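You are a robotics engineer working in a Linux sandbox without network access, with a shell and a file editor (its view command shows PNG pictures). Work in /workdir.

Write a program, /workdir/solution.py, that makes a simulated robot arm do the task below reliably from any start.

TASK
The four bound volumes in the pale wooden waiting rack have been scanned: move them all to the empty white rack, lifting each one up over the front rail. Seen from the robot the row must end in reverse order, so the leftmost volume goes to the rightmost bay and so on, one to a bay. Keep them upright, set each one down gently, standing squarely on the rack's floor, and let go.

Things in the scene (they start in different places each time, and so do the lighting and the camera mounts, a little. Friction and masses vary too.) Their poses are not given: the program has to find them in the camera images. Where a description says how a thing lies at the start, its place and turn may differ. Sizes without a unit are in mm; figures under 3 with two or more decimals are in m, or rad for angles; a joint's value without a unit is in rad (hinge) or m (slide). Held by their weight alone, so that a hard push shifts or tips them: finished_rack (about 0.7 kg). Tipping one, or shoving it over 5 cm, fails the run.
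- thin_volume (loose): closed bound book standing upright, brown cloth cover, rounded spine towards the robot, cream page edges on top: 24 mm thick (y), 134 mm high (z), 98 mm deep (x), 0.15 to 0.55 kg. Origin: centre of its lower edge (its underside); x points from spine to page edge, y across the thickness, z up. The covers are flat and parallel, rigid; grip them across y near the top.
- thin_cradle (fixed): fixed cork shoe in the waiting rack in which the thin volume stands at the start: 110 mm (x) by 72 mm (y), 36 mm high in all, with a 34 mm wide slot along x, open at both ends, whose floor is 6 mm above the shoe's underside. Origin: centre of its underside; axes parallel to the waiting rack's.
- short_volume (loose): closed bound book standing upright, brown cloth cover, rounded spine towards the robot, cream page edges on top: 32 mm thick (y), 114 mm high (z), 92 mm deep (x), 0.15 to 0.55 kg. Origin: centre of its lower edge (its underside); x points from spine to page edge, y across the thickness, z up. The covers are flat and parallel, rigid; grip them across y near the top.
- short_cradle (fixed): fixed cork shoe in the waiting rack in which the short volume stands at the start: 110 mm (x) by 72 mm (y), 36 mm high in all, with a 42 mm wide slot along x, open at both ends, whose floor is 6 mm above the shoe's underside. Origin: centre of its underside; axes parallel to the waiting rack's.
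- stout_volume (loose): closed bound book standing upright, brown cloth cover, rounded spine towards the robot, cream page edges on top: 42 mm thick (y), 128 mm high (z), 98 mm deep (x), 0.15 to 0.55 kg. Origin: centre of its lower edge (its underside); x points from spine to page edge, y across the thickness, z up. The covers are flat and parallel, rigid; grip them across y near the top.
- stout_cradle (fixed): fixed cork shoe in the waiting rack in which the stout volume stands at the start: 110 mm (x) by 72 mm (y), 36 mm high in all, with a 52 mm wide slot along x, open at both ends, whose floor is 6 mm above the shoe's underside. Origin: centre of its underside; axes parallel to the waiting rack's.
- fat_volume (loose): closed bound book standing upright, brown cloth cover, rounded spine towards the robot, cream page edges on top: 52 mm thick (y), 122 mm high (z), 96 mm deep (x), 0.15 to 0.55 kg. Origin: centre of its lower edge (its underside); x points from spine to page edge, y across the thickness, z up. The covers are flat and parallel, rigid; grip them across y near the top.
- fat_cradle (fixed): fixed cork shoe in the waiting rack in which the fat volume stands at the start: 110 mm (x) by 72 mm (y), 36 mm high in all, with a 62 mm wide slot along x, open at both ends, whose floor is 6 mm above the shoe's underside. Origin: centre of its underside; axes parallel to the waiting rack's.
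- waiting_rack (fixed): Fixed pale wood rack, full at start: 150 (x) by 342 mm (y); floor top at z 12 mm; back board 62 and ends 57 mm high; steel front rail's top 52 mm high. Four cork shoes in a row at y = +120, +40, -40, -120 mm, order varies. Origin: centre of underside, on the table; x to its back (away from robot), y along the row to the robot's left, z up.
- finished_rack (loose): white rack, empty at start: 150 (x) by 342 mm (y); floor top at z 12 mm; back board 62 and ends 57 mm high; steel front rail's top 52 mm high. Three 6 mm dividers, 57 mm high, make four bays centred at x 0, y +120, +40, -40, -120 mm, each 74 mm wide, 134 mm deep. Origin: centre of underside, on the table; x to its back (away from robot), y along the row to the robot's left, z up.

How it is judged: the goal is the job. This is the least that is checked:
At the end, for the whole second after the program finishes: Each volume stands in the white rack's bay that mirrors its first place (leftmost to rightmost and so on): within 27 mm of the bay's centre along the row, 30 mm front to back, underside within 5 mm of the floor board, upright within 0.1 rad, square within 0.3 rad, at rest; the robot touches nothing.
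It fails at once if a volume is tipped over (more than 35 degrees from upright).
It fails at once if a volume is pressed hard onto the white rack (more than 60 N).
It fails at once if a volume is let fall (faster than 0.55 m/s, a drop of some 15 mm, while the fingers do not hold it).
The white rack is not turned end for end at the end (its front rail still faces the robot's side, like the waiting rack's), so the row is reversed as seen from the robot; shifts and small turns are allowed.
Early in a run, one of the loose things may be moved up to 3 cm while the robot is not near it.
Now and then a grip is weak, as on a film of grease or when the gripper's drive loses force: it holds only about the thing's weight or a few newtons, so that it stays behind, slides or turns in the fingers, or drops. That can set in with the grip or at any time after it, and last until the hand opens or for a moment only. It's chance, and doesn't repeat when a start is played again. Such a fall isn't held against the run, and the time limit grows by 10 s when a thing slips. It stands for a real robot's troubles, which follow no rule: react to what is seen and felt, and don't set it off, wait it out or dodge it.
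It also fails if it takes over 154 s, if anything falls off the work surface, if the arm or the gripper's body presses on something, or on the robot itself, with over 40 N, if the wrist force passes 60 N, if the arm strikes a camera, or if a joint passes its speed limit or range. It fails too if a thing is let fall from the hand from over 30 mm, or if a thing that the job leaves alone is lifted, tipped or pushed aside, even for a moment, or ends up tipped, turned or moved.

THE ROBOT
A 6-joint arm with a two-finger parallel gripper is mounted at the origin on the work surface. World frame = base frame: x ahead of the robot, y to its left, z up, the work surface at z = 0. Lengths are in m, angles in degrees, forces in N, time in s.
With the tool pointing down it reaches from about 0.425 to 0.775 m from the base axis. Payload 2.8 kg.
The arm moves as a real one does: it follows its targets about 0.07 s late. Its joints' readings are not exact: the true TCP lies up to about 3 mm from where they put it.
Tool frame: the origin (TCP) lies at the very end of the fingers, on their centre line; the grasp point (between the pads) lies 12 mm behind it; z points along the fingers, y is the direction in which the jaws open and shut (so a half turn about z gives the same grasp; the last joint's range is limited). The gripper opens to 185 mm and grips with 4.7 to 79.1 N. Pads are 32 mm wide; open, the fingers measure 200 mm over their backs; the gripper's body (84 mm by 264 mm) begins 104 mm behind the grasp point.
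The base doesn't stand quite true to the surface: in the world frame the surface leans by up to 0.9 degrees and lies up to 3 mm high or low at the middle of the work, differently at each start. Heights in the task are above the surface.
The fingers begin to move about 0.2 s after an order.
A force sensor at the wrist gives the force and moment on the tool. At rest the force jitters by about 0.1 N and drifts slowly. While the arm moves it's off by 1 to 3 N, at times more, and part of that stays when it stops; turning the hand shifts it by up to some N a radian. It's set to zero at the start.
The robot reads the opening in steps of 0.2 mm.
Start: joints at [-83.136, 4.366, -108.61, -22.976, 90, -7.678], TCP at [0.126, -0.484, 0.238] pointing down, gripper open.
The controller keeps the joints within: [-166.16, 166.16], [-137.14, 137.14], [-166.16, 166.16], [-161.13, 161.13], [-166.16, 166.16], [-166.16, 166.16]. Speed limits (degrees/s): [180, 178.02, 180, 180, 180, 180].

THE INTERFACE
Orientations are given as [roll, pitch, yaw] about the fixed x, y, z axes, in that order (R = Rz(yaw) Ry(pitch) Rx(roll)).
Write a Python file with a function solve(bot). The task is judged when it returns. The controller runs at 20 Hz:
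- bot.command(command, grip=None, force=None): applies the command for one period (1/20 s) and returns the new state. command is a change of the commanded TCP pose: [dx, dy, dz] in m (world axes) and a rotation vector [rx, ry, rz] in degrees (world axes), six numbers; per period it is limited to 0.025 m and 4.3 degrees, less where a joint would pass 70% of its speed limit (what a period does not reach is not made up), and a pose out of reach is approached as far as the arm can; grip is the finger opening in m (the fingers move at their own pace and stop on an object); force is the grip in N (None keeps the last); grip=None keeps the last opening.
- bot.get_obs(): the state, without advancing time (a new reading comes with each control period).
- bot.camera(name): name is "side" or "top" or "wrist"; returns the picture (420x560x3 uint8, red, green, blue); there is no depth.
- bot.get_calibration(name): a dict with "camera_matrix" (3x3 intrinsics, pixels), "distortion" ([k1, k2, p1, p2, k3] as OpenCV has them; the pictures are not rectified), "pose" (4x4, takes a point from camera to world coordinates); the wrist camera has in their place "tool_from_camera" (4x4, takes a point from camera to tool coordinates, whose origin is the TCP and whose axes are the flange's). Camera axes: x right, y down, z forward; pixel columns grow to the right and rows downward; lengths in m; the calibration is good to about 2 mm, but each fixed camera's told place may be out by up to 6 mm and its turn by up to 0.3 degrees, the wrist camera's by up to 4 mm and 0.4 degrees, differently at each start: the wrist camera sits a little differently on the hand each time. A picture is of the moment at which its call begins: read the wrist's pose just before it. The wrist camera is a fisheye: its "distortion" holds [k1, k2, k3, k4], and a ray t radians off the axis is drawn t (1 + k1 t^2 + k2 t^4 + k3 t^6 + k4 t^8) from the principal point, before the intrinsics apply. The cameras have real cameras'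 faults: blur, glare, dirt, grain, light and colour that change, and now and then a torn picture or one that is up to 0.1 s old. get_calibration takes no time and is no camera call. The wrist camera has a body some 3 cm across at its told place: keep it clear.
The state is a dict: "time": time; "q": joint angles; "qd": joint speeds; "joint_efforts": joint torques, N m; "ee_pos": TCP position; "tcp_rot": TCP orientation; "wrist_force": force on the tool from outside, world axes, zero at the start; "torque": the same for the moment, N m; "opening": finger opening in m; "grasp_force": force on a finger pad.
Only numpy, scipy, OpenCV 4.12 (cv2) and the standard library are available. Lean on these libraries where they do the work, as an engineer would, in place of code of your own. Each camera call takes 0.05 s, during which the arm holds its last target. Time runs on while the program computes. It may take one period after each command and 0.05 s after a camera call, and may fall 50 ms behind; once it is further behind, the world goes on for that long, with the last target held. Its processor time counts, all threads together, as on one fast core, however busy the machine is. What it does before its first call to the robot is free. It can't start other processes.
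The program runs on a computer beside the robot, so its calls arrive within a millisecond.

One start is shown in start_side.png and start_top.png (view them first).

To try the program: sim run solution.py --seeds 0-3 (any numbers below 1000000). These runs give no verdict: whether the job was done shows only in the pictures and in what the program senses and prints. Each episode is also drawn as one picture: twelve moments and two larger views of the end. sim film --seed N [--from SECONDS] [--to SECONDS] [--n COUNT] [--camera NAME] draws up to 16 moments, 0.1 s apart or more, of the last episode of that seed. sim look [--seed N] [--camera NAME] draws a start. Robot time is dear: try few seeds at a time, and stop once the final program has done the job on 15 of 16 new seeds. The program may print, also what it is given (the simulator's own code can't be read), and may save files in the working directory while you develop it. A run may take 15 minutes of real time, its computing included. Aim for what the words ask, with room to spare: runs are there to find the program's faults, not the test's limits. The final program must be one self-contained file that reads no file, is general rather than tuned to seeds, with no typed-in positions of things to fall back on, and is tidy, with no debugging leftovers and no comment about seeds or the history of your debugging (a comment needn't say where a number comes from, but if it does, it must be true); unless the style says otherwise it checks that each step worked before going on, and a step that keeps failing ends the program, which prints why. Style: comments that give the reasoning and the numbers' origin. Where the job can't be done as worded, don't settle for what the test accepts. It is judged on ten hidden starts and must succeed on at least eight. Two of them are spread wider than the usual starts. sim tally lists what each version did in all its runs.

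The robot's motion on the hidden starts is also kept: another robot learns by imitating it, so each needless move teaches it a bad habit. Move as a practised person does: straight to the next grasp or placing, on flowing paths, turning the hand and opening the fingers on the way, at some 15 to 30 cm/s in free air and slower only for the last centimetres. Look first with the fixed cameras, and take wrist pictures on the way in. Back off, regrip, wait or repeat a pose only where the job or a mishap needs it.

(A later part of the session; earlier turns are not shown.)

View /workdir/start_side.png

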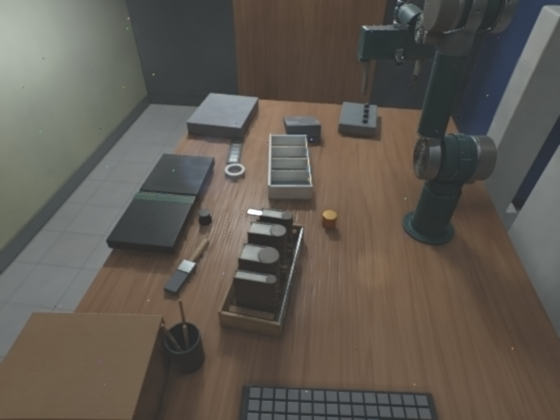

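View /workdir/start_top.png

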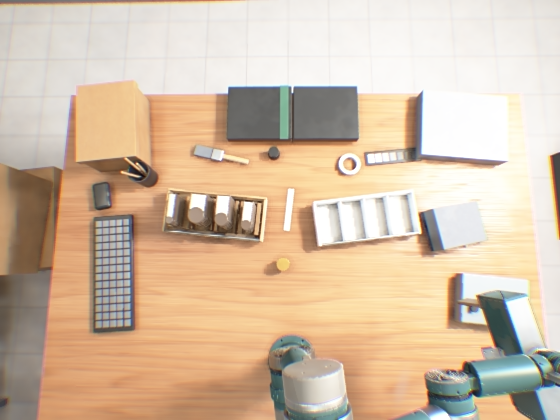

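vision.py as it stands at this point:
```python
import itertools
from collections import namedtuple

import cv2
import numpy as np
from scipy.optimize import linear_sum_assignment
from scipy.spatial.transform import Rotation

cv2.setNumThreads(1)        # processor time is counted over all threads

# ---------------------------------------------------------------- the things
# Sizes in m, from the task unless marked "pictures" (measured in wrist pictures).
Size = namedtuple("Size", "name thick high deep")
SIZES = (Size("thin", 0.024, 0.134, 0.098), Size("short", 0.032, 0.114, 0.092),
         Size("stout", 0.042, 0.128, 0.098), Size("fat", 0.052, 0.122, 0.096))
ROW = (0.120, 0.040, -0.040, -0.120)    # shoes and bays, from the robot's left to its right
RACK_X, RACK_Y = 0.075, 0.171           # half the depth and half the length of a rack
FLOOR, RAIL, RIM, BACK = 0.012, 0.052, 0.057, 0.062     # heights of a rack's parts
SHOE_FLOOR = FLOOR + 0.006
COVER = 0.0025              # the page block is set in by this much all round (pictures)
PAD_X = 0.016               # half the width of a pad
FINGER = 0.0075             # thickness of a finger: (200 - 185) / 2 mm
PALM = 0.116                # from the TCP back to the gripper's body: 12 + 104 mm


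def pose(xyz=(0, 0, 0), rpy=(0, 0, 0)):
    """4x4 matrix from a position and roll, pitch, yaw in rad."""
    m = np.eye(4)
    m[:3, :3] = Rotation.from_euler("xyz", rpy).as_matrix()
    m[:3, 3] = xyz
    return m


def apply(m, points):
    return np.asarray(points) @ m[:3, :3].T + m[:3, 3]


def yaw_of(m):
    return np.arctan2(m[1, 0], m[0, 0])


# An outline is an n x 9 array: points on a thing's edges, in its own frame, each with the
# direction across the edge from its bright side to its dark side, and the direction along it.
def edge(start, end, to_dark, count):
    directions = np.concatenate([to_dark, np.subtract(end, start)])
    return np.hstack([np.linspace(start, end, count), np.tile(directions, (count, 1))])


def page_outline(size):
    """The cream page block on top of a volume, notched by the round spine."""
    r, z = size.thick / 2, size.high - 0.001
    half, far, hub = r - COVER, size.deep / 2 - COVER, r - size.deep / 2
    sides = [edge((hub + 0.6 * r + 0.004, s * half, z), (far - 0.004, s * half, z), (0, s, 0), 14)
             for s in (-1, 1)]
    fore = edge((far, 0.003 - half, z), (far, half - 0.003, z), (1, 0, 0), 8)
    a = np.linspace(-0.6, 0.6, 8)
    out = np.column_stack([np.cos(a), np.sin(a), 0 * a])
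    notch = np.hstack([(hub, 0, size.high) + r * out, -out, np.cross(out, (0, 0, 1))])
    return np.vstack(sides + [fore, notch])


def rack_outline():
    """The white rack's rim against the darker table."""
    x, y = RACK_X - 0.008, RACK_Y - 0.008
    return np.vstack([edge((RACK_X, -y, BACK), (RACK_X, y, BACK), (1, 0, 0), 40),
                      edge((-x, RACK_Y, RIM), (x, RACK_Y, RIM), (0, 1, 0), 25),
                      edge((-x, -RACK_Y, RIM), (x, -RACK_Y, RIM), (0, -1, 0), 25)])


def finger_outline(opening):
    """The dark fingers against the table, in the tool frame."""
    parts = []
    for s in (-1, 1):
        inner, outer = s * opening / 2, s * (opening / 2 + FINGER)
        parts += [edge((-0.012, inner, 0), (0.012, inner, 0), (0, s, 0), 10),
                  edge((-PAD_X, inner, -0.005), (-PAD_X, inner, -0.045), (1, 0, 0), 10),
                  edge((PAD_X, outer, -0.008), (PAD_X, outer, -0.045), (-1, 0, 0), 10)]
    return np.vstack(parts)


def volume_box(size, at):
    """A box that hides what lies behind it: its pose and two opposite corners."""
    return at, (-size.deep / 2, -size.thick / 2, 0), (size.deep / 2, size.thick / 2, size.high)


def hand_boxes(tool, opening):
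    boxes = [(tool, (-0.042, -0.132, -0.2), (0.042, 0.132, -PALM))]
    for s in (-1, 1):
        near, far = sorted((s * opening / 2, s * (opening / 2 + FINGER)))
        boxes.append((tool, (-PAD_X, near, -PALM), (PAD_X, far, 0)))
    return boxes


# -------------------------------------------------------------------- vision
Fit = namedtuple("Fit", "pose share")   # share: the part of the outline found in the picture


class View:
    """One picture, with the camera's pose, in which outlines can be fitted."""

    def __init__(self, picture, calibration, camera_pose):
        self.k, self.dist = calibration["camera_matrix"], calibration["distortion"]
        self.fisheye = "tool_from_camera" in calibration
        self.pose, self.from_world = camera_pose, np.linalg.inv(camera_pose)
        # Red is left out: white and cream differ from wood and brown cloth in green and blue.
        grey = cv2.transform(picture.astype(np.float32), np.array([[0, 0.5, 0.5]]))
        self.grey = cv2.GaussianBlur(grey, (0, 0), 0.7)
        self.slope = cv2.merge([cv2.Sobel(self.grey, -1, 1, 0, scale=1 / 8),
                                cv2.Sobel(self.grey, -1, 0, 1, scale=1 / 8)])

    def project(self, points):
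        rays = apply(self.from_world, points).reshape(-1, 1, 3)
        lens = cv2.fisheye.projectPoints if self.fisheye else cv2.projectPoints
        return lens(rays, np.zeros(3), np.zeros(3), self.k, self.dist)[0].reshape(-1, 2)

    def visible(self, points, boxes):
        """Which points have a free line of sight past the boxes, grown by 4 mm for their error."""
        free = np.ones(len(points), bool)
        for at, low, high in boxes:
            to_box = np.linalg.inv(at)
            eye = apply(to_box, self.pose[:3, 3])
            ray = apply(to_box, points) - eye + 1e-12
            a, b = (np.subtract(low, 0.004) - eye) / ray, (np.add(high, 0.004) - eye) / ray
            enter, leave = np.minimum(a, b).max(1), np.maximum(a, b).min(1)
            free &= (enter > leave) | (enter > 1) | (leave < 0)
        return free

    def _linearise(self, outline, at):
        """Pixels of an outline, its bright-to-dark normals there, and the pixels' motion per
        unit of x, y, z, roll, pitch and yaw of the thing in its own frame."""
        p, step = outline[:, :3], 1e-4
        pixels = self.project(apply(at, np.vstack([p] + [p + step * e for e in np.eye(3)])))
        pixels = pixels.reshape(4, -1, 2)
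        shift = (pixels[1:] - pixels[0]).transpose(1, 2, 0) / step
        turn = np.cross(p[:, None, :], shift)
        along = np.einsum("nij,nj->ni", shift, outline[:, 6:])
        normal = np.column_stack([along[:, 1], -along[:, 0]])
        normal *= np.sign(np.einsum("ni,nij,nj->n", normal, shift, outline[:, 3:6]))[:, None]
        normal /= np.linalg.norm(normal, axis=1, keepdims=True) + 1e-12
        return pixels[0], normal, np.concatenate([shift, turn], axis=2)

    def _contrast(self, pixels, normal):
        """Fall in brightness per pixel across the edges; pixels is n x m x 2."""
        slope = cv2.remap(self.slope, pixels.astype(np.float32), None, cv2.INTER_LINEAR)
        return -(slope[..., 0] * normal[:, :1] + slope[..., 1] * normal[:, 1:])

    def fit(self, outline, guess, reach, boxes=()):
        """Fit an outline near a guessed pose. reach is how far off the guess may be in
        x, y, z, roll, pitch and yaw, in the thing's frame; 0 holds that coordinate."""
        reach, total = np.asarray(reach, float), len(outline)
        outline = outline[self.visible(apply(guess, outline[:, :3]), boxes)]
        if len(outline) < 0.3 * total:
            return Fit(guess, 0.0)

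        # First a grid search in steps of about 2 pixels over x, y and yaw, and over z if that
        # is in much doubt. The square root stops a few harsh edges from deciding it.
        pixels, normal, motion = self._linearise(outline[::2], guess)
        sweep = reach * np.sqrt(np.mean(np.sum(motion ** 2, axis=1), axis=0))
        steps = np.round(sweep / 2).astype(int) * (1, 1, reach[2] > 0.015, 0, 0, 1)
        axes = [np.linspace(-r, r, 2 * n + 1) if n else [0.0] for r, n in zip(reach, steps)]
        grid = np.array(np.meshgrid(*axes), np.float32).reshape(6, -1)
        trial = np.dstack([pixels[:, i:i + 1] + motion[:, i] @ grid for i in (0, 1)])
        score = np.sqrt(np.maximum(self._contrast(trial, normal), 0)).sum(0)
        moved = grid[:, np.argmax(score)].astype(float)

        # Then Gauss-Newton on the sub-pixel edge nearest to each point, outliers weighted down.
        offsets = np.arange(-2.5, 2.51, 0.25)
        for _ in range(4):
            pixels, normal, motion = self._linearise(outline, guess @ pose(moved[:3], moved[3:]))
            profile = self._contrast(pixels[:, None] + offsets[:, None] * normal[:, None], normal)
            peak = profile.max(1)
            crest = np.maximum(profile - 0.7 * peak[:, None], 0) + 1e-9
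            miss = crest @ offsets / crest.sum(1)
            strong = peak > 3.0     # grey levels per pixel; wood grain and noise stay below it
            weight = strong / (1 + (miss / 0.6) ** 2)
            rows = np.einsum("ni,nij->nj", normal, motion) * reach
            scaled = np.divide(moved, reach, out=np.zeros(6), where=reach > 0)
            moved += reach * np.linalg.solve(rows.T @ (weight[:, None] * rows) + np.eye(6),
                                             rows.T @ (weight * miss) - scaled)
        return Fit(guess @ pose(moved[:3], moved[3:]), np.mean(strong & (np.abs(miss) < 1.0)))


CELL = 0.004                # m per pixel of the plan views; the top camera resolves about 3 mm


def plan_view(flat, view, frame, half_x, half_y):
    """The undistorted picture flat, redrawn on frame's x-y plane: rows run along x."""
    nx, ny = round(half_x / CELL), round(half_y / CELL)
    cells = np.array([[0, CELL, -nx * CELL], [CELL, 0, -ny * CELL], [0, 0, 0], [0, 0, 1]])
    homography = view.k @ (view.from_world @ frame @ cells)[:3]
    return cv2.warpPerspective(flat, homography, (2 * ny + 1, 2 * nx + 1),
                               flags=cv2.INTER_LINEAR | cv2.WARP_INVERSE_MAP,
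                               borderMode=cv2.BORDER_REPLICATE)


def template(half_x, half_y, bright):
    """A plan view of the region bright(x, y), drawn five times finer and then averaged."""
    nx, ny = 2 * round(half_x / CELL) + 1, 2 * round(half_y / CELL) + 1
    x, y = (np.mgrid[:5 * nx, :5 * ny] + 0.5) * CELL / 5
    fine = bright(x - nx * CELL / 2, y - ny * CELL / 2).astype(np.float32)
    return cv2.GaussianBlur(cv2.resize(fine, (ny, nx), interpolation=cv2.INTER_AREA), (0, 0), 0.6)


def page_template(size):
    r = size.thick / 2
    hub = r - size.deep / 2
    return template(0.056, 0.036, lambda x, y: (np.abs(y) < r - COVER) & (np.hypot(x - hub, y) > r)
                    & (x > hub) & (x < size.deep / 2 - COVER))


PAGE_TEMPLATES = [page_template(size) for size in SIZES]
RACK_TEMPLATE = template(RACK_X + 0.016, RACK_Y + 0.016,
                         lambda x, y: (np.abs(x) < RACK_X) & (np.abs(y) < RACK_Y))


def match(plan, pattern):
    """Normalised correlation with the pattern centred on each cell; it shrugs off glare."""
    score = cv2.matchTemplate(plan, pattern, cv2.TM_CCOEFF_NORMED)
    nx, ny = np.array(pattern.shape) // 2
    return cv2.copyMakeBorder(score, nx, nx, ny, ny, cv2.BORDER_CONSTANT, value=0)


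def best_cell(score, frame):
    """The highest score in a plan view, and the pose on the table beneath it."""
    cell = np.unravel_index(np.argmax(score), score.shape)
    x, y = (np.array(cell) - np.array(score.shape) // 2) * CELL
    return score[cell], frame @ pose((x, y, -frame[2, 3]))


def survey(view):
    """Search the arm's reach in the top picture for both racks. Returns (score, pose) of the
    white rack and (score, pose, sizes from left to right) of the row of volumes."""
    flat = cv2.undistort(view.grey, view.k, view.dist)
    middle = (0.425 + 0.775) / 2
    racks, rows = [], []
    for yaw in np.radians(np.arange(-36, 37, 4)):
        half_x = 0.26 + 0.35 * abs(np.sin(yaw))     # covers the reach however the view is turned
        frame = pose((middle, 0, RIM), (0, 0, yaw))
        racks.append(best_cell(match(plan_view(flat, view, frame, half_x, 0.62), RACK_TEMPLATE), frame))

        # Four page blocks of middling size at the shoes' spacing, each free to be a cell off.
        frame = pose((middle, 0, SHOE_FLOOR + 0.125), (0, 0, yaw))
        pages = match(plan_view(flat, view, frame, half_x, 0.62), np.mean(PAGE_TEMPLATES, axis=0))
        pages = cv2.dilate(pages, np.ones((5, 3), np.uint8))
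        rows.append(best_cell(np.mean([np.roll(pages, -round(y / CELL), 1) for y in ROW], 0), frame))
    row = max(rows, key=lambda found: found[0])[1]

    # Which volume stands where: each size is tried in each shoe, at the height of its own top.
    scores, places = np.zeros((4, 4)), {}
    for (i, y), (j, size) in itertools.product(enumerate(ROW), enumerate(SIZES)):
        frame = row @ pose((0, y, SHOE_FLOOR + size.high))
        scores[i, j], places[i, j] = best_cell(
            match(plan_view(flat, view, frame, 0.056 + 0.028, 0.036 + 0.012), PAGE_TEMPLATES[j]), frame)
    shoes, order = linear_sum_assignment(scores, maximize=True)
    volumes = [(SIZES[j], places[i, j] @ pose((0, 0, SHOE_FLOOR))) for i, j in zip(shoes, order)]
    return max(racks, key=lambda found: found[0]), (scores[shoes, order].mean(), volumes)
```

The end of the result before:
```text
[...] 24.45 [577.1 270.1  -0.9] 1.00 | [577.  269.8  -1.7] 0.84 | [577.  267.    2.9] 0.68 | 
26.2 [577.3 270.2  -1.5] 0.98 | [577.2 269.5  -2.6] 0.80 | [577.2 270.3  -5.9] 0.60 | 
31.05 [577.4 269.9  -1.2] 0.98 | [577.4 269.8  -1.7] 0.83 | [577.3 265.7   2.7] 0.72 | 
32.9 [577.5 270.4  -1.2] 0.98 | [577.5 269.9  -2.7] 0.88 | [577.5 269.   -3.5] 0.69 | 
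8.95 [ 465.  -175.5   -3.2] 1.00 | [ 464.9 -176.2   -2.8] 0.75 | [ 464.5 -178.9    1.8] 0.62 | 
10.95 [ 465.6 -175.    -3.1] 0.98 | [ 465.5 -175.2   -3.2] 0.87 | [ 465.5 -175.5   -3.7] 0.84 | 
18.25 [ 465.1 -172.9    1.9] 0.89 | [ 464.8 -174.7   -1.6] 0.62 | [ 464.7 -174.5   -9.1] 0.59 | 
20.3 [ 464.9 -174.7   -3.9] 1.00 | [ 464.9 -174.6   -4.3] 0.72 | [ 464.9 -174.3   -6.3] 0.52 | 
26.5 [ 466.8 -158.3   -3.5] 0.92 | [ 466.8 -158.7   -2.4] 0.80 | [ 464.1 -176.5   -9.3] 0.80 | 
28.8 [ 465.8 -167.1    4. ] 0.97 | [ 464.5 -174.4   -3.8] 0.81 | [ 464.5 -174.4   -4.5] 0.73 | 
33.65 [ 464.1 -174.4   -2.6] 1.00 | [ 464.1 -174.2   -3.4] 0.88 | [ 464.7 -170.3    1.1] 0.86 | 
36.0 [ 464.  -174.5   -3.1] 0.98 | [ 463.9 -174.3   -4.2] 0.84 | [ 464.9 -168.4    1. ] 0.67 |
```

```bash
cd /workdir; python3 - <<'E'
s=open('vision.py').read()
s=s.replace('''    """The cream page block on top of a volume, notched by the round spine."""
    r, z = size.thick / 2, size.high - 0.001''','''    """The cream page block, notched by the round spine. A volume's pose is that of the
    centre of its top, since the top is what is seen and gripped."""
    r, z = size.thick / 2, -0.001''')
s=s.replace("(hub, 0, size.high) + r * out","(hub, 0, 0) + r * out")
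s=s.replace('''    """A box that hides what lies behind it: its pose and two opposite corners."""
    return at, (-size.deep / 2, -size.thick / 2, 0), (size.deep / 2, size.thick / 2, size.high)''','''    """A box that hides what lies behind it: its pose and two opposite corners. It ends 6 mm
    below the top so that it does not hide the volume's own pages."""
    return at, (-size.deep / 2, -size.thick / 2, -size.high), (size.deep / 2, size.thick / 2, -0.006)''')
s=s.replace("places[i, j] @ pose((0, 0, SHOE_FLOOR))","places[i, j] @ pose((0, 0, SHOE_FLOOR + SIZES[j].high))")
s=s.replace("    return max(racks, key=lambda found: found[0]), (scores[shoes, order].mean(), volumes)","    return max(racks, key=lambda found: found[0])[1], volumes")
s=s.replace('''Returns (score, pose) of the
    white rack and (score, pose, sizes from left to right) of the row of volumes."""''','''Returns the white rack's rough
    pose and the (size, rough pose) of the volumes from left to right."""''')
open('vision.py','w').write(s)
E
cat > task.py <<'E'


# -------------------------------------------------------------------- motion
PERIOD = 0.05
CRUISE, RISE, SINK = 0.27, 0.22, 0.13   # m/s: across, up and down in free air
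CREEP = 0.025               # m/s at touchdown
RAMP = 7                    # periods in which a vertical move gathers or loses its speed
MIN_RADIUS = 0.43           # the arm's inner reach is 0.425 m
UP = np.array([0, 0, 1, 0.0])           # hand places are (x, y, z, yaw), fingers pointing down
FLAT = 1 - UP


class Mishap(Exception):
    """A step did not work; the volume is looked for and the move begun again."""


class Failure(Exception):
    """The job cannot go on."""


def stroke(length, speed, ramp=RAMP):
    """Progress from 0 to 1, one value a period, of a move that starts and stops smoothly."""
    cruise = np.ones(max(int(np.ceil(abs(length) / speed / PERIOD)), 1))
    steps = np.convolve(cruise, np.hanning(ramp + 2)[1:-1])
    return np.cumsum(steps) / steps.sum()


def above(at, height):
    """The hand's place, square to a pose and this far above it."""
    return np.array([at[0, 3], at[1, 3], at[2, 3] + height, yaw_of(at)])


class Arm:
    """The arm's plan is a queue of steps, one a period. Strokes are added on top of one
    another, so corners are rounded and corrections blend in without a stop."""

    def __init__(self, bot):
        self.bot = bot
        self.state = bot.get_obs()
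        self.sent = np.append(self.state["ee_pos"], np.radians(self.state["tcp_rot"][2]))
        self.plan, self.last = np.zeros((0, 4)), np.zeros(4)
        self.grip, self.force = None, None
        self.lifts = []     # history of the upward force on the hand
        self.calibration = {name: bot.get_calibration(name) for name in ("top", "wrist")}
        self.mount = self.calibration["wrist"]["tool_from_camera"]

    @property
    def tool(self):
        return pose(self.state["ee_pos"], np.radians(self.state["tcp_rot"]))

    @property
    def goal(self):
        return self.sent + self.plan.sum(0)

    def add(self, path, delay=0):
        end = delay + len(path)
        self.plan = np.pad(self.plan, ((0, max(end - len(self.plan), 0)), (0, 0)))
        self.plan[delay:end] += np.diff(path, axis=0, prepend=0)

    def shift(self, change, speed, ramp=RAMP, delay=0):
        """Add a straight stroke to the plan; returns how many periods it takes."""
        path = np.outer(stroke(np.linalg.norm(change[:3]), speed, ramp), change)
        self.add(path, delay)
        return len(path)

    def step(self):
        self.last, self.plan = self.plan[:1].sum(0), self.plan[1:]
        self.sent = self.sent + self.last
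        self.state = self.bot.command([*self.last[:3], 0, 0, np.degrees(self.last[3])],
                                      grip=self.grip, force=self.force)
        self.lifts.append(self.state["wrist_force"][2])

    def run(self, leave=0, until=lambda: False):
        """Follow the plan up to its last few periods; True if until() ended it first."""
        while len(self.plan) > leave:
            self.step()
            if until():
                return True
        return False

    def wait(self, until, seconds):
        for _ in range(round(seconds / PERIOD)):
            self.step()
            if until():
                return True
        return False

    def brake(self):
        """Drop the plan and come to rest within a quarter of a second."""
        self.plan = np.outer(np.linspace(0.8, 0, 5), self.last)
        self.run()

    def stop_at_contact(self):
        """The target runs ahead of the arm; take that lead back so that nothing is pressed."""
        self.plan = np.outer([self.state["ee_pos"][2] - self.sent[2]], UP)
        self.step()

    def look(self, name="wrist"):
        """Take a picture. The target is held for the period that this takes, so a move under
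        way gets that period's step half before and half after."""
        if len(self.plan) > 2:
            self.plan[[0, 2]] += self.plan[1] / 2
            self.plan = np.delete(self.plan, 1, axis=0)
            self.step()
        self.state = self.bot.get_obs()
        calibration = self.calibration[name]
        at = self.tool @ self.mount if name == "wrist" else calibration["pose"]
        return View(self.bot.camera(name), calibration, at)

    def hop(self, goal, needed):
        """Plan one arc up, across and down to goal, above the heights needed(xy) on the way.
        The way across ends as the last stroke begins to slow, RAMP periods before the end:
        the moment for a wrist picture, because one that is 0.1 s old is then still right in
        x and y. Returns the period in which the way across begins."""
        start = self.goal
        change = goal - start
        s = stroke(np.linalg.norm(change[:2]), CRUISE, 11)
        across = np.outer(s, change * FLAT)

        # Bow outwards if the straight line passes too near the base.
        line = start[:2] + across[:, :2]
        radius = np.linalg.norm(line, axis=1)
        lack = min(MIN_RADIUS, np.hypot(*start[:2]), radius[-1]) - radius
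        if lack.max() > 0.002:
            bow, nearest = 4 * s * (1 - s), np.argmax(lack)
            across[:, :2] += np.outer(bow, line[nearest] / radius[nearest]) * np.max(lack / (bow + 0.05))

        need = needed(start[:2] + across[:, :2])
        need[np.linalg.norm(across[:, :2], axis=1) < 0.003] = 0     # still on the way straight up
        apex = max(need.max() + 0.008, goal[2] + SINK * RAMP * PERIOD, start[2])
        up = (apex - start[2]) * stroke(apex - start[2], RISE)
        down = (apex - goal[2]) * stroke(apex - goal[2], SINK)

        def after(profile, periods):
            return np.interp(periods + np.arange(len(s)), np.arange(len(profile)), profile, left=0)

        # Each stroke starts as early as the things underneath allow.
        go = next(n for n in itertools.count() if np.all(start[2] + after(up, n) >= need))
        earliest = max(go + len(s) + RAMP - 2 - len(down), len(up) - RAMP, 0)
        sink = next(n for n in itertools.count(earliest)
                    if np.all(start[2] + after(up, go) - after(down, go - n) >= need))
        self.add(np.outer(up, UP))
        self.add(across, go)
        self.add(np.outer(down, -UP), sink)
        return go

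    def descend(self, goal):
        """Carry on from the end of a hop to goal. A sideways correction of more than a few mm
        holds the descent back until it is nearly made."""
        change = goal - self.goal
        periods = self.shift(change * FLAT, 0.1, 4)
        self.shift(change * UP, SINK, delay=max(periods - 5, 0))


# ------------------------------------------------------------------- the job
DEPTH = 0.040               # fingertips below a volume's top: above its centre of mass (57 mm
                            # at least), so that it hangs upright, yet with room to slide
GAP = 0.011                 # between an open pad and the cover. Volumes stand 33 mm apart at
                            # least, which leaves as much again behind the 7.5 mm finger
GRIP, SQUEEZE = 25.0, 75.0  # N: nearly five times the heaviest weight; and for a failing grip
HEADROOM = 0.030            # under a carried volume, for one that has slid unseen
LEAN = np.tan(np.radians(0.9))          # the most that the table leans
FOUND = 0.65                # share of an outline that must be seen for a fit to be believed
TRIES = 4
RACK_OUTLINE = rack_outline()


def desc(f):
    return f"{np.round(f.pose[:3, 3] * 1000, 1)} {np.degrees(yaw_of(f.pose)):.1f} s{f.share:.2f}"  # DEV


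class Volume:
    def __init__(self, size, at, bay):
        self.size, self.pose, self.bay = size, at, bay      # bay: its goal's y in the white rack
        self.placed = False

    @property
    def outline(self):
        return page_outline(self.size)


class Job:
    def __init__(self, bot):
        self.arm = Arm(bot)
        self.top_error = None       # wrist camera's finding minus the top camera's, in x and y
        self.find_things()
        self.calibrate_wrist()

    def log(self, *a):  # DEV
        print(f"{self.arm.state['time']:.2f}", *a)  # DEV

    # ---- looking
    def find_things(self):
        for _ in range(2 * TRIES):
            view = self.arm.look("top")
            rack, row = survey(view)
            rack = view.fit(RACK_OUTLINE, rack, (0.01, 0.01, 0, 0, 0, 0.05))
            fits = [view.fit(page_outline(size), at, (0.006, 0.006, 0, 0, 0, 0.07)) for size, at in row]
            self.log("top", desc(rack), [(s.name, desc(f)) for (s, _), f in zip(row, fits)])  # DEV
            if min(fit.share for fit in fits + [rack]) > 0.5:
                break
        else:
            raise Failure("the top camera does not show the white rack and four volumes")
        self.rack = rack.pose
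        self.volumes = [Volume(size, fit.pose, -y) for (size, _), fit, y in zip(row, fits, ROW)]
        self.waiting = pose(np.mean([fit.pose[:3, 3] for fit in fits], 0) * (1, 1, 0),
                            (0, 0, np.mean([yaw_of(fit.pose) for fit in fits])))

    def calibrate_wrist(self):
        """The camera's told place is up to 4 mm and 0.4 degrees out. Move it to where the
        fingers appear in their true place, since everything is done relative to them."""
        arm = self.arm
        for _ in range(TRIES):
            view = arm.look()
            fit = view.fit(finger_outline(arm.state["opening"]), arm.tool, (0.007, 0.007, 0.005, 0, 0, 0))
            self.log("fingers", desc(Fit(np.linalg.inv(arm.tool) @ fit.pose, fit.share)))  # DEV
            if fit.share > FOUND:
                arm.mount = np.linalg.inv(fit.pose) @ arm.tool @ arm.mount
                return
        print("The fingers were not made out; the wrist camera's told place is used.")

    def hiding(self):
        return (hand_boxes(self.arm.tool, self.arm.state["opening"])
                + [volume_box(v.size, v.pose) for v in self.volumes])

    def see(self, what, find):
        """Take wrist pictures until find(view) gives a believable fit. Should the first be
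        torn or dazzled, the arm ends its stroke in free air and looks again from there."""
        for _ in range(TRIES):
            fit = find(self.arm.look())
            self.log(what, desc(fit))  # DEV
            if fit.share > FOUND:
                return fit.pose
            self.arm.run()
        raise Mishap(f"the wrist camera does not find {what}")

    def find_rack(self, view):
        """The white rack, which may have been moved. Volumes in it hide its far end, and white
        clutter can pass for the near one, so the last volume placed joins the outline."""
        outline = RACK_OUTLINE
        placed = [v for v in self.volumes if v.placed]
        if placed:
            inside = np.linalg.inv(self.rack) @ placed[-1].pose
            pages = (placed[-1].outline.reshape(-1, 3) @ inside[:3, :3].T).reshape(-1, 9)
            pages[:, :3] += inside[:3, 3]
            outline = np.vstack([outline, pages])
            fit = view.fit(outline, self.rack, (0.004, 0.004, 0.003, 0, 0, 0.01), self.hiding())
            if fit.share > FOUND:
                return fit
        return view.fit(outline, self.rack, (0.04, 0.04, 0.01, 0, 0, 0.1), self.hiding())

    def track_held(self, view, volume):
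        """Follow the volume in the fingers, where it can only slide along x and z."""
        tool = self.arm.tool
        fit = view.fit(volume.outline, tool @ self.hold, (0.008, 0.003, 0.035, 0, 0, 0.01))
        self.log("   held", desc(Fit(np.linalg.inv(tool) @ fit.pose, fit.share)))  # DEV
        if fit.share > 0.5:
            self.hold = np.linalg.inv(tool) @ fit.pose
        volume.pose = tool @ self.hold
        return fit

    def needed(self, half_x, half_y, hang, load=None):
        """For hop: the TCP's least height over each xy, for something of this half size that
        must stay hang above racks and volumes. 18 mm is added all round for the top camera's
        error (6 mm and 0.3 degrees at 1.2 m) and for the turn between the racks."""
        things = [(rack @ pose((0, 0, BACK)), RACK_X, RACK_Y) for rack in (self.rack, self.waiting)]
        things += [(v.pose, v.size.deep / 2, v.size.thick / 2) for v in self.volumes if v is not load]

        def heights(xy):
            need = np.full(len(xy), BACK + hang)
            for top, x, y in things:
                local = (xy - top[:2, 3]) @ top[:2, :2]
                over = np.all(np.abs(local) < (x + half_x + 0.018, y + half_y + 0.018), axis=1)
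                need[over] = np.maximum(need[over], top[2, 3] + hang)
            return need
        return heights

    # ---- handling
    def pushed(self, newtons):
        """Whether the upward force has just risen by this much over the last 0.3 s."""
        lifts = self.arm.lifts
        return lifts[-1] - np.median(lifts[-8:-2]) > newtons

    def lost(self, volume):
        return self.arm.state["opening"] < volume.size.thick - 0.004

    def weak(self):
        return self.arm.state["grasp_force"] < 0.5 * GRIP

    def pick(self, volume):
        arm, size = self.arm, volume.size
        arm.hop(above(volume.pose, 0.012), self.needed(PAD_X, 0.045, 0.02))
        # The fingers change their opening on the way, once they are above every volume.
        arm.run(RAMP + 1, lambda: arm.sent[2] > max(v.pose[2, 3] for v in self.volumes))
        arm.grip = size.thick + 2 * GAP
        arm.run(RAMP + 1)

        seen = self.see(f"the {size.name} volume", lambda view: view.fit(
            volume.outline, volume.pose, (0.03, 0.018, 0.01, 0, 0, 0.06), self.hiding()))
        if self.top_error is None:      # the top camera errs much alike for everything it saw
            self.top_error = pose((*(seen - volume.pose)[:2, 3], 0))
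            self.rack, self.waiting = self.top_error @ self.rack, self.top_error @ self.waiting
            for v in self.volumes:
                v.pose = self.top_error @ v.pose
        volume.pose = seen

        arm.descend(above(seen, -DEPTH))
        if arm.run(3, lambda: self.pushed(8)):
            arm.stop_at_contact()
            raise Mishap("a finger came down on something")
        arm.grip, arm.force = 0.0, GRIP     # the fingers start 0.2 s later, as the hand arrives
        arm.run()
        if not any(v.placed for v in self.volumes):
            # While they close, see whether the white rack is still where it was.
            fit = arm.look("top").fit(RACK_OUTLINE, np.linalg.inv(self.top_error) @ self.rack,
                                      (0.04, 0.04, 0, 0, 0, 0.1))
            self.log("top rack", desc(Fit(self.top_error @ fit.pose, fit.share)))  # DEV
            if fit.share > 0.8:
                self.rack = self.top_error @ fit.pose
        gripped = arm.wait(lambda: not self.weak(), 0.8)
        self.log("grip", arm.state["opening"], arm.state["grasp_force"])  # DEV
        if not gripped or abs(arm.state["opening"] - size.thick) > 0.004:
            raise Mishap(f"no firm grip ({arm.state['grasp_force']:.0f} N at "
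                         f"{arm.state['opening'] * 1000:.0f} mm)")
        self.hold = np.linalg.inv(arm.tool) @ seen
        self.track_held(arm.look(), volume)

    def carry(self, volume):
        arm, size = self.arm, volume.size
        source, first_hold = arm.sent.copy(), self.hold
        hang = size.high + self.hold[2, 3]      # from the TCP down to the volume's underside

        def slid():
            return self.hold[2, 3] - first_hold[2, 3]

        def check():
            if self.lost(volume):
                arm.brake()
                raise Mishap("it slipped out of the fingers")
            if self.weak():
                arm.force = SQUEEZE
            return self.weak()

        go = arm.hop(above(self.rack @ pose((0, volume.bay, 0)), RIM + hang + 0.012),
                     self.needed(size.deep / 2, size.thick / 2, hang + HEADROOM, volume))

        # A grip that fails on the way up is renewed at once, while the shoe is still below.
        origin = volume.pose
        failing = arm.run(len(arm.plan) - max(go - 1, 8), check)
        if not failing:
            self.track_held(arm.look(), volume)
            volume.pose = origin
        if failing or slid() > 0.006:
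            arm.force = SQUEEZE
            arm.brake()
            self.lower(volume, source + UP * slid(), 0.006)
            raise Mishap("the grip was weak, so it was put back")
        while arm.run(RAMP + 1, check):
            pass

        def find(view):
            self.track_held(view, volume)
            return self.find_rack(view)
        before = self.rack
        self.rack = self.see("the white rack", find)
        for v in self.volumes:
            if v.placed:
                v.pose = self.rack @ np.linalg.inv(before) @ v.pose

        # The height is reckoned from where the volume stood: the floor is 6 mm lower than a
        # shoe's, give or take the table's lean over the distance and the arm's own error.
        goal = above(self.rack @ pose((-self.hold[0, 3], volume.bay, 0)), 0)
        goal[2] = source[2] - (SHOE_FLOOR - FLOOR) + slid()
        self.lower(volume, goal, 0.005 + LEAN * np.linalg.norm((goal - source)[:2]))

    def lower(self, volume, goal, doubt):
        """Set the volume down by feel, creeping over the heights where the floor may be."""
        arm = self.arm
        depth = self.hold[2, 3]
        arm.descend(goal + UP * (doubt + CREEP * RAMP * PERIOD / 2))
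        slow = max(len(arm.plan) - RAMP, 0)
        arm.shift(-UP * (2 * doubt + 0.012), CREEP, delay=slow)
        # The sensor is up to 3 N out at speed, but quiet enough at a creep to feel the lightest
        # volume (1.5 N) land even in a grip that bears no more than its weight.
        felt = (arm.run(len(arm.plan) - slow - RAMP, lambda: self.pushed(6) or self.lost(volume))
                or arm.run(0, lambda: self.pushed(2.5) or self.lost(volume)))
        arm.stop_at_contact()
        if self.lost(volume):
            raise Mishap("it slipped out of the fingers")
        self.track_held(arm.look(), volume)
        slid = self.hold[2, 3] - depth
        height = arm.state["ee_pos"][2] - goal[2] - slid
        self.log(f"down {felt} height {height * 1000:.1f} doubt {doubt * 1000:.1f} slid {slid * 1000:.1f}", np.round(arm.lifts[-7:], 1))  # DEV
        if height > doubt + 0.012 or not (felt or slid < -0.006):
            raise Failure("it did not come down on the floor")

    def release(self, volume):
        arm = self.arm
        arm.grip, arm.force = volume.size.thick + 2 * GAP, GRIP
        if not arm.wait(lambda: arm.state["opening"] > volume.size.thick + 0.003, 1.5):
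            raise Failure("the fingers do not open")

    def move(self, volume):
        for _ in range(TRIES):
            try:
                self.pick(volume)
                self.carry(volume)
                self.release(volume)
                volume.placed = True
                return
            except Mishap as mishap:
                self.log("MISHAP")  # DEV
                print(f"{volume.size.name} volume: {mishap}.")
                self.release(volume)
        raise Failure(f"the {volume.size.name} volume was tried {TRIES} times")

    def run(self):
        # Farthest first: each volume then goes to the farthest free bay, and none is ever
        # carried over one that stands unsupported in the white rack.
        self.volumes.sort(key=lambda v: -np.linalg.norm(v.pose[:2, 3] - self.rack[:2, 3]))
        for volume in self.volumes:
            self.move(volume)
        self.arm.shift(UP * 0.1, RISE)
        self.arm.run()
        view = self.arm.look()  # DEV
        for v in self.volumes:  # DEV
            f = view.fit(v.outline, v.pose, (0.01, 0.01, 0, 0, 0, 0.05), self.hiding())  # DEV
            self.log("end", v.size.name, desc(Fit(np.linalg.inv(self.rack @ pose((0, v.bay, FLOOR + v.size.high))) @ f.pose, f.share)))  # DEV


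def solve(bot):
    try:
        Job(bot).run()
    except Failure as failure:
        print(f"Stopped: {failure}.")
E
cat vision.py task.py harness.py > dev.py; sim run dev.py --seeds 2-5
```

```text
seed 2: ran (35.7 s)
  peaks (forces smoothed over 0.04 s; joint_speed as a share of its limit): {'wrist_N': 20.38, 'joint_speed': 0.29}
  printed:
    0.00 top [ 454.4 -182.3    0. ] -8.0 s1.00 [('stout', '[624.1 350.  146. ] -7.7 s1.00'), ('thin', '[612.5 270.8 152. ] -8.7 s1.00'), ('fat', '[605.1 191.4 140. ] -6.7 s1.00'), ('short', '[599.  110.6 132. ] -6.8 s0.98')]
    0.05 fingers [-2.7 -0.2 -1.2] 0.0 s0.98
    4.10 the stout volume [616.2 347.8 139. ] -8.2 s1.00
    4.95 top rack [ 461.3 -174.9    0. ] -8.0 s1.00
    5.20 grip 0.041887999999999995 24.794558733701706
    5.20    held [ -0.6   0.2 -39.5] -0.1 s0.93
    5.85    held [ -0.9   0.3 -38.8] -0.2 s0.95
    8.85    held [ -1.4   0.1 -37.6] -0.0 s0.93
    8.85 the white rack [ 465.2 -175.6   -3.1] -8.3 s1.00
    10.65    held [ -1.1   0.1 -38.2] 0.1 s0.95
    10.65 down True height -6.9 doubt 15.4 slid -0.6 [-4.2 -4.1 -4.1 -4.  -4.2 10.6 15.5]
    13.80 the thin volume [606.  268.5 146.5] -9.0 s1.00
    14.85 grip 0.023936 24.8906609416008
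    14.85    held [ -1.    0.1 -37.5] 0.2 s1.00
    15.50    held [ -1.2   0.1 -37.4] 0.2 s1.00
    17.95    held [ -1.3   0.1 -36.9] 0.2 s0.95
    17.95 the white rack [ 465.1 -175.4    0.8] -8.0 s0.73
    19.50    held [ -1.2   0.1 -36.7] 0.3 s0.93
    19.50 down True height -4.8 doubt 12.9 slid 0.3 [-1.5 -1.4 -1.5 -1.6 -1.6  7.3 17.3]
    22.05 the fat volume [598.5 189.5 132.9] -6.4 s0.95
    23.15 grip 0.051799 24.916706895455718
    23.15    held [ -0.9   0.2 -38.2] 0.2 s0.98
    23.75    held [ -1.2   0.2 -38. ] 0.3 s0.98
    25.55    held [ -1.6   0.1 -36.3] 0.4 s0.86
    25.55 the white rack [ 464.2 -178.5    0.5] -8.0 s0.85
    27.05    held [ -1.3   0.1 -36. ] 0.6 s0.89
    27.05 down True height -5.0 doubt 10.5 slid 0.2 [-3.4 -3.3 -3.3 -3.5 -3.6 10.7 15.9]
    29.05 the short volume [592.9 109.  123.5] -7.1 s1.00
    30.15 grip 0.031977 24.770207852125168
    30.15    held [ -1.8   0.2 -38.2] 0.1 s0.98
    30.65    held [ -2.1   0.2 -37.4] 0.1 s0.93
    31.90    held [ -2.1   0.2 -37.7] 0.1 s0.91
    31.90 the white rack [ 464.1 -178.     5.5] -8.0 s0.83
    33.25    held [ -1.6  -0.  -38.3] 0.2 s0.91
    33.25 down True height -0.9 doubt 8.2 slid -0.6 [-1.9 -1.9 -1.8 -2.4 -2.  16.8 23.6]
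    34.35 end stout [  2.3   2.5 -11.4] -0.3 s0.97
    34.35 end thin [  2.6  -0.3 -13.6] -0.5 s1.00
    34.35 end fat [  1.8  -3.1 -14.4] -0.3 s0.93
    34.35 end short [  1.   -0.3 -16.7] 0.1 s1.00
    LOG r2173026
seed 3: ran (31.75 s)
  peaks (forces smoothed over 0.04 s; joint_speed as a share of its limit): {'wrist_N': 22.26, 'joint_speed': 0.4}
  printed:
    0.00 top [394.1 262.    0. ] -5.9 s1.00 [('thin', '[440.1 -72.7 152. ] 2.5 s1.00'), ('fat', '[ 445.4 -152.2  140. ] 1.1 s1.00'), ('short', '[ 439.2 -231.9  132. ] 0.3 s1.00'), ('stout', '[ 443.8 -311.6  146. ] 0.6 s1.00')]
    0.05 fingers [ 0.4 -1.1 -4. ] -0.0 s0.80
    1.85 the stout volume [ 441.4 -312.   134. ] 0.4 s0.95
    2.70 top rack [412.4 253.5   0. ] -5.8 s1.00
    2.95 grip 0.041887999999999995 24.929977655410767
    2.95    held [ -1.8   0.3 -36.3] 0.1 s0.93
    3.60    held [ -2.    0.2 -36.3] 0.1 s0.98
    6.65    held [ -1.9   0.4 -36.6] 0.1 s0.98
    6.65 the white rack [415.3 259.1  -4.3] -6.2 s0.99
    8.00    held [ -1.9   0.4 -37.1] 0.1 s0.95
    8.00 down True height 5.7 doubt 15.8 slid -0.6 [-4.1 -4.4 -4.3 -4.2 -4.   9.2  9.3]
    11.30 the short volume [ 448.6 -231.3  126.9] -0.0 s0.97
    12.40 grip 0.03179 24.96468722820282
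    12.40    held [  3.7   0.8 -16.8] -0.1 s0.73
    13.20    held [  3.7   0.8 -18.1] -0.2 s0.75
    15.75    held [ -0.2   0.5 -24.4] -0.2 s0.68
    15.75 the white rack [416.1 260.6  -2.4] -6.4 s0.94
    16.95    held [  3.6   0.3 -24. ] -0.4 s0.73
    16.95 down True height 10.4 doubt 13.4 slid 0.4 [-3.4 -2.8 -2.8 -2.8 -2.7 20.5 22.6]
    19.55 the fat volume [ 444.8 -151.5  133.1] 1.1 s0.98
    20.65 grip 0.051799 24.957605302333832
    20.65    held [ -2.    0.2 -32.8] -0.1 s0.89
    21.35    held [ -2.8   0.5 -30.5] 0.1 s0.77
    23.25    held [ -2.6   0.3 -31.1] 0.2 s1.00
    23.25 the white rack [416.7 261.5   2.9] -6.4 s0.77
    24.55    held [ -2.6   0.4 -30.9] 0.3 s1.00
    24.55 down True height 1.4 doubt 10.9 slid 0.2 [-4.6 -4.7 -4.9 -4.8 -4.8 13.8 23.1]
    26.55 the thin volume [450.5 -71.2 146.5] 2.8 s0.96
    27.65 grip 0.023936 24.789712074561976
    27.65    held [ 3.1  0.9 -3.2] -0.3 s0.55
    28.20    held [ 0.1  4.7 23.7] -0.3 s0.59
    30.40    held [-0.8  4.9 27.8] -0.2 s0.57
    30.40 down False height -17.2 doubt 6.0 slid 4.1 [-1.9 -2.1 -2.2 -2.2 -2.4 -2.3 -1.8]
    Stopped: it did not come down on the floor.
    LOG r2172958
seed 4: ran (37.55 s)
  peaks (forces smoothed over 0.04 s; joint_speed as a share of its limit): {'wrist_N': 18.98, 'joint_speed': 0.32}
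  printed:
    0.00 top [ 474.1 -220.5    0. ] -5.8 s1.00 [('fat', '[532.  410.6 140. ] -8.9 s1.00'), ('stout', '[517.5 334.5 146. ] -9.6 s1.00'), ('short', '[509.5 256.3 132. ] -8.7 s1.00'), ('thin', '[498.2 177.9 152. ] -8.9 s1.00')]
    0.05 fingers [ 1.  -0.8  0.8] 0.0 s0.95
    4.20 the fat volume [535.5 409.6 141.1] -7.9 s1.00
    4.95 top rack [ 495.1 -230.2    0. ] -5.9 s1.00
    5.20 grip 0.051799 24.96464341878891
    5.20    held [ -0.7  -0.2 -32.6] -0.1 s0.93
    5.90    held [ -1.3  -0.1 -31.4] -0.2 s0.95
    9.25    held [ -2.2   0.1 -29.3] -0.2 s0.93
    9.25 the white rack [ 495.  -236.2    2.1] -5.7 s1.00
    10.70    held [ -2.   -0.1 -30.2] -0.3 s0.91
    10.70 down True height 1.4 doubt 17.1 slid -0.9 [-3.2 -3.3 -3.3 -3.2 -3.4  8.6 11.1]
    14.20 the stout volume [519.  332.9 141.2] -8.3 s1.00
    15.25 grip 0.041887999999999995 24.975998103618622
    15.25    held [ -1.2   0.1 -35.9] -0.2 s0.98
    15.85    held [ -1.4   0.1 -35.3] -0.3 s0.98
    18.65    held [ -1.6   0.1 -34.5] -0.2 s1.00
    18.65 the white rack [ 495.1 -237.2    3.8] -5.6 s1.00
    20.05    held [ -1.2   0.1 -35.4] -0.3 s0.93
    20.05 down True height 2.5 doubt 14.6 slid -0.8 [-3.8 -3.7 -3.8 -3.5 -3.9  5.2 11.1]
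    23.00 the short volume [510.9 254.  125.3] -8.2 s1.00
    24.10 grip 0.03179 24.996021687984467
    24.10    held [ -0.9   0.  -38.5] -0.2 s1.00
    24.75    held [ -1.4   0.2 -37.7] -0.3 s1.00
    26.95    held [ -2.1   0.2 -36.2] -0.3 s1.00
    26.95 the white rack [ 495.2 -237.9    7.7] -5.8 s0.90
    28.30    held [ -1.6   0.2 -36.8] -0.3 s1.00
    28.30 down True height 0.9 doubt 12.1 slid -0.6 [-2.5 -3.1 -2.6 -3.1 -2.9 14.9 14.4]
    30.65 the thin volume [499.6 175.  147. ] -8.5 s1.00
    31.70 grip 0.023936 25.0001460313797
    31.70    held [ -1.7  -0.1 -36.7] -0.2 s1.00
    32.20    held [ -2.   0. -36.] -0.3 s0.98
    33.80    held [ -2.1   0.  -36.1] -0.3 s1.00
    33.80 the white rack [ 495.5 -237.5   11.1] -5.7 s0.92
    35.10    held [ -2.2   0.  -36. ] -0.3 s0.98
    35.10 down True height 1.5 doubt 9.6 slid 0.1 [-1.9 -2.3 -2.  -2.  -1.  15.5 20.7]
    36.20 end fat [ 3.3  3.7 -7.1] -0.0 s1.00
    36.20 end stout [  4.   -0.3 -10.2] 0.5 s1.00
    36.20 end short [  4.   -1.5 -15.1] -0.2 s1.00
    36.20 end thin [  2.2  -0.  -17.9] 0.3 s1.00
    LOG r2173083
seed 5: ran (40.85 s)
  peaks (forces smoothed over 0.04 s; joint_speed as a share of its limit): {'wrist_N': 15.63, 'joint_speed': 0.3}
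  printed:
    0.00 top [487.2 280.6   0. ] -8.3 s1.00 [('stout', '[ 556.7 -132.5  146. ] -4.3 s1.00'), ('fat', '[ 551.3 -210.9  140. ] -4.5 s1.00'), ('short', '[ 532.8 -287.7  132. ] -5.3 s1.00'), ('thin', '[ 532.5 -365.5  152. ] -6.2 s1.00')]
    0.05 fingers [ 3.1 -0.1 -0.7] 0.0 s0.98
    2.10 the thin volume [ 535.3 -371.7  154.3] -4.3 s0.93
    2.85 top rack [490.  274.1   0. ] -8.3 s1.00
    3.10 grip 0.023936 24.846494793891907
    3.10    held [ -5.3   0.2 -16.2] 0.0 s0.89
    3.70    held [ -4.1   0.3 -17.9] 0.2 s0.95
    7.05    held [ -4.4   0.4 -17.8] 0.3 s0.91
    7.05 the white rack [463.8 294.1   2.1] -8.5 s1.00
    8.40    held [ -7.4   0.6 -12.6] 0.4 s0.77
    8.40 down True height 8.3 doubt 17.3 slid 5.2 [-2.7 -2.2 -2.  -1.8 -1.9 13.2 12.9]
    11.95 the short volume [ 536.5 -293.2  125.7] -4.9 s1.00
    13.00 grip 0.031977 24.762593284249306
    13.00    held [  2.1   0.2 -37.7] 0.0 s0.84
    13.65    held [ -4.8   0.7 -25.6] 0.2 s0.82
    16.00    held [ -2.3   0.4 -29.8] 0.1 s0.82
    16.00 down True height -6.9 doubt 6.0 slid -4.3 [-2.4 -2.1 -2.2 -2.  -2.1 12.3  7. ]
    16.00 MISHAP
    short volume: the grip was weak, so it was put back.
    17.00 the short volume [ 535.1 -293.4  115.9] -6.0 s1.00
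    18.05 grip 0.031977 24.87499237060547
    18.05    held [  2.8  -0.2 -46.5] -0.1 s0.84
    18.70    held [  0.6   0.1 -43. ] -0.1 s0.80
    21.55    held [ -1.    0.3 -40.7] -0.2 s0.82
    21.55 the white rack [462.8 294.7   2.3] -8.6 s0.75
    22.90    held [ -1.4   0.3 -40.1] -0.3 s0.82
    22.90 down True height 2.3 doubt 14.9 slid 0.6 [-1.7 -1.7 -1.9 -2.  -1.8 12.2 16.5]
    26.00 the fat volume [ 555.8 -215.9  137.1] -2.5 s1.00
    27.05 grip 0.051986 24.863765761256218
    27.05    held [ -1.3   0.4 -30.2] -0.1 s0.82
    27.80    held [ -2.3   0.6 -28.5] -0.0 s0.84
    30.10    held [ -2.4   0.6 -27.7] -0.0 s0.82
    30.10 the white rack [463.5 294.8   4.9] -8.6 s0.92
    31.40    held [ -1.8   0.5 -28.7] -0.1 s0.82
    31.40 down True height 5.3 doubt 12.5 slid -1.0 [-3.9 -3.4 -4.1 -3.9 -3.8 12.9 15.9]
    33.85 the stout volume [ 559.8 -135.4  133.4] -3.9 s0.97
    34.95 grip 0.041887999999999995 24.798785001039505
    34.95    held [  0.6   0.6 -41.6] 0.0 s0.86
    35.45    held [ -0.1   0.7 -40.5] 0.1 s0.91
    37.20    held [ -0.1   0.7 -40.3] 0.2 s0.98
    37.20 the white rack [464.  295.1   7.3] -8.7 s0.96
    38.40    held [  1.    0.5 -41.7] 0.2 s0.86
    38.40 down True height 5.3 doubt 10.2 slid -1.4 [-3.2 -3.  -3.1 -2.8 -3.5 11.6 19. ]
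    39.50 end thin [  5.    6.1 -15.3] -0.5 s1.00
    39.50 end short [ 4.1 -0.7 -9.6] 0.4 s1.00
    39.50 end fat [  1.8   0.2 -12.3] 0.0 s1.00
    39.50 end stout [ -0.2  -0.1 -13. ] -0.2 s1.00
    LOG r2173197
seed 2 drawn, picture: /workdir/pics/film_9_2.png
seed 3 drawn, picture: /workdir/pics/film_9_3.png
seed 4 drawn, picture: /workdir/pics/film_9_4.png
seed 5 drawn, picture: /workdir/pics/film_9_5.png
4 run
```

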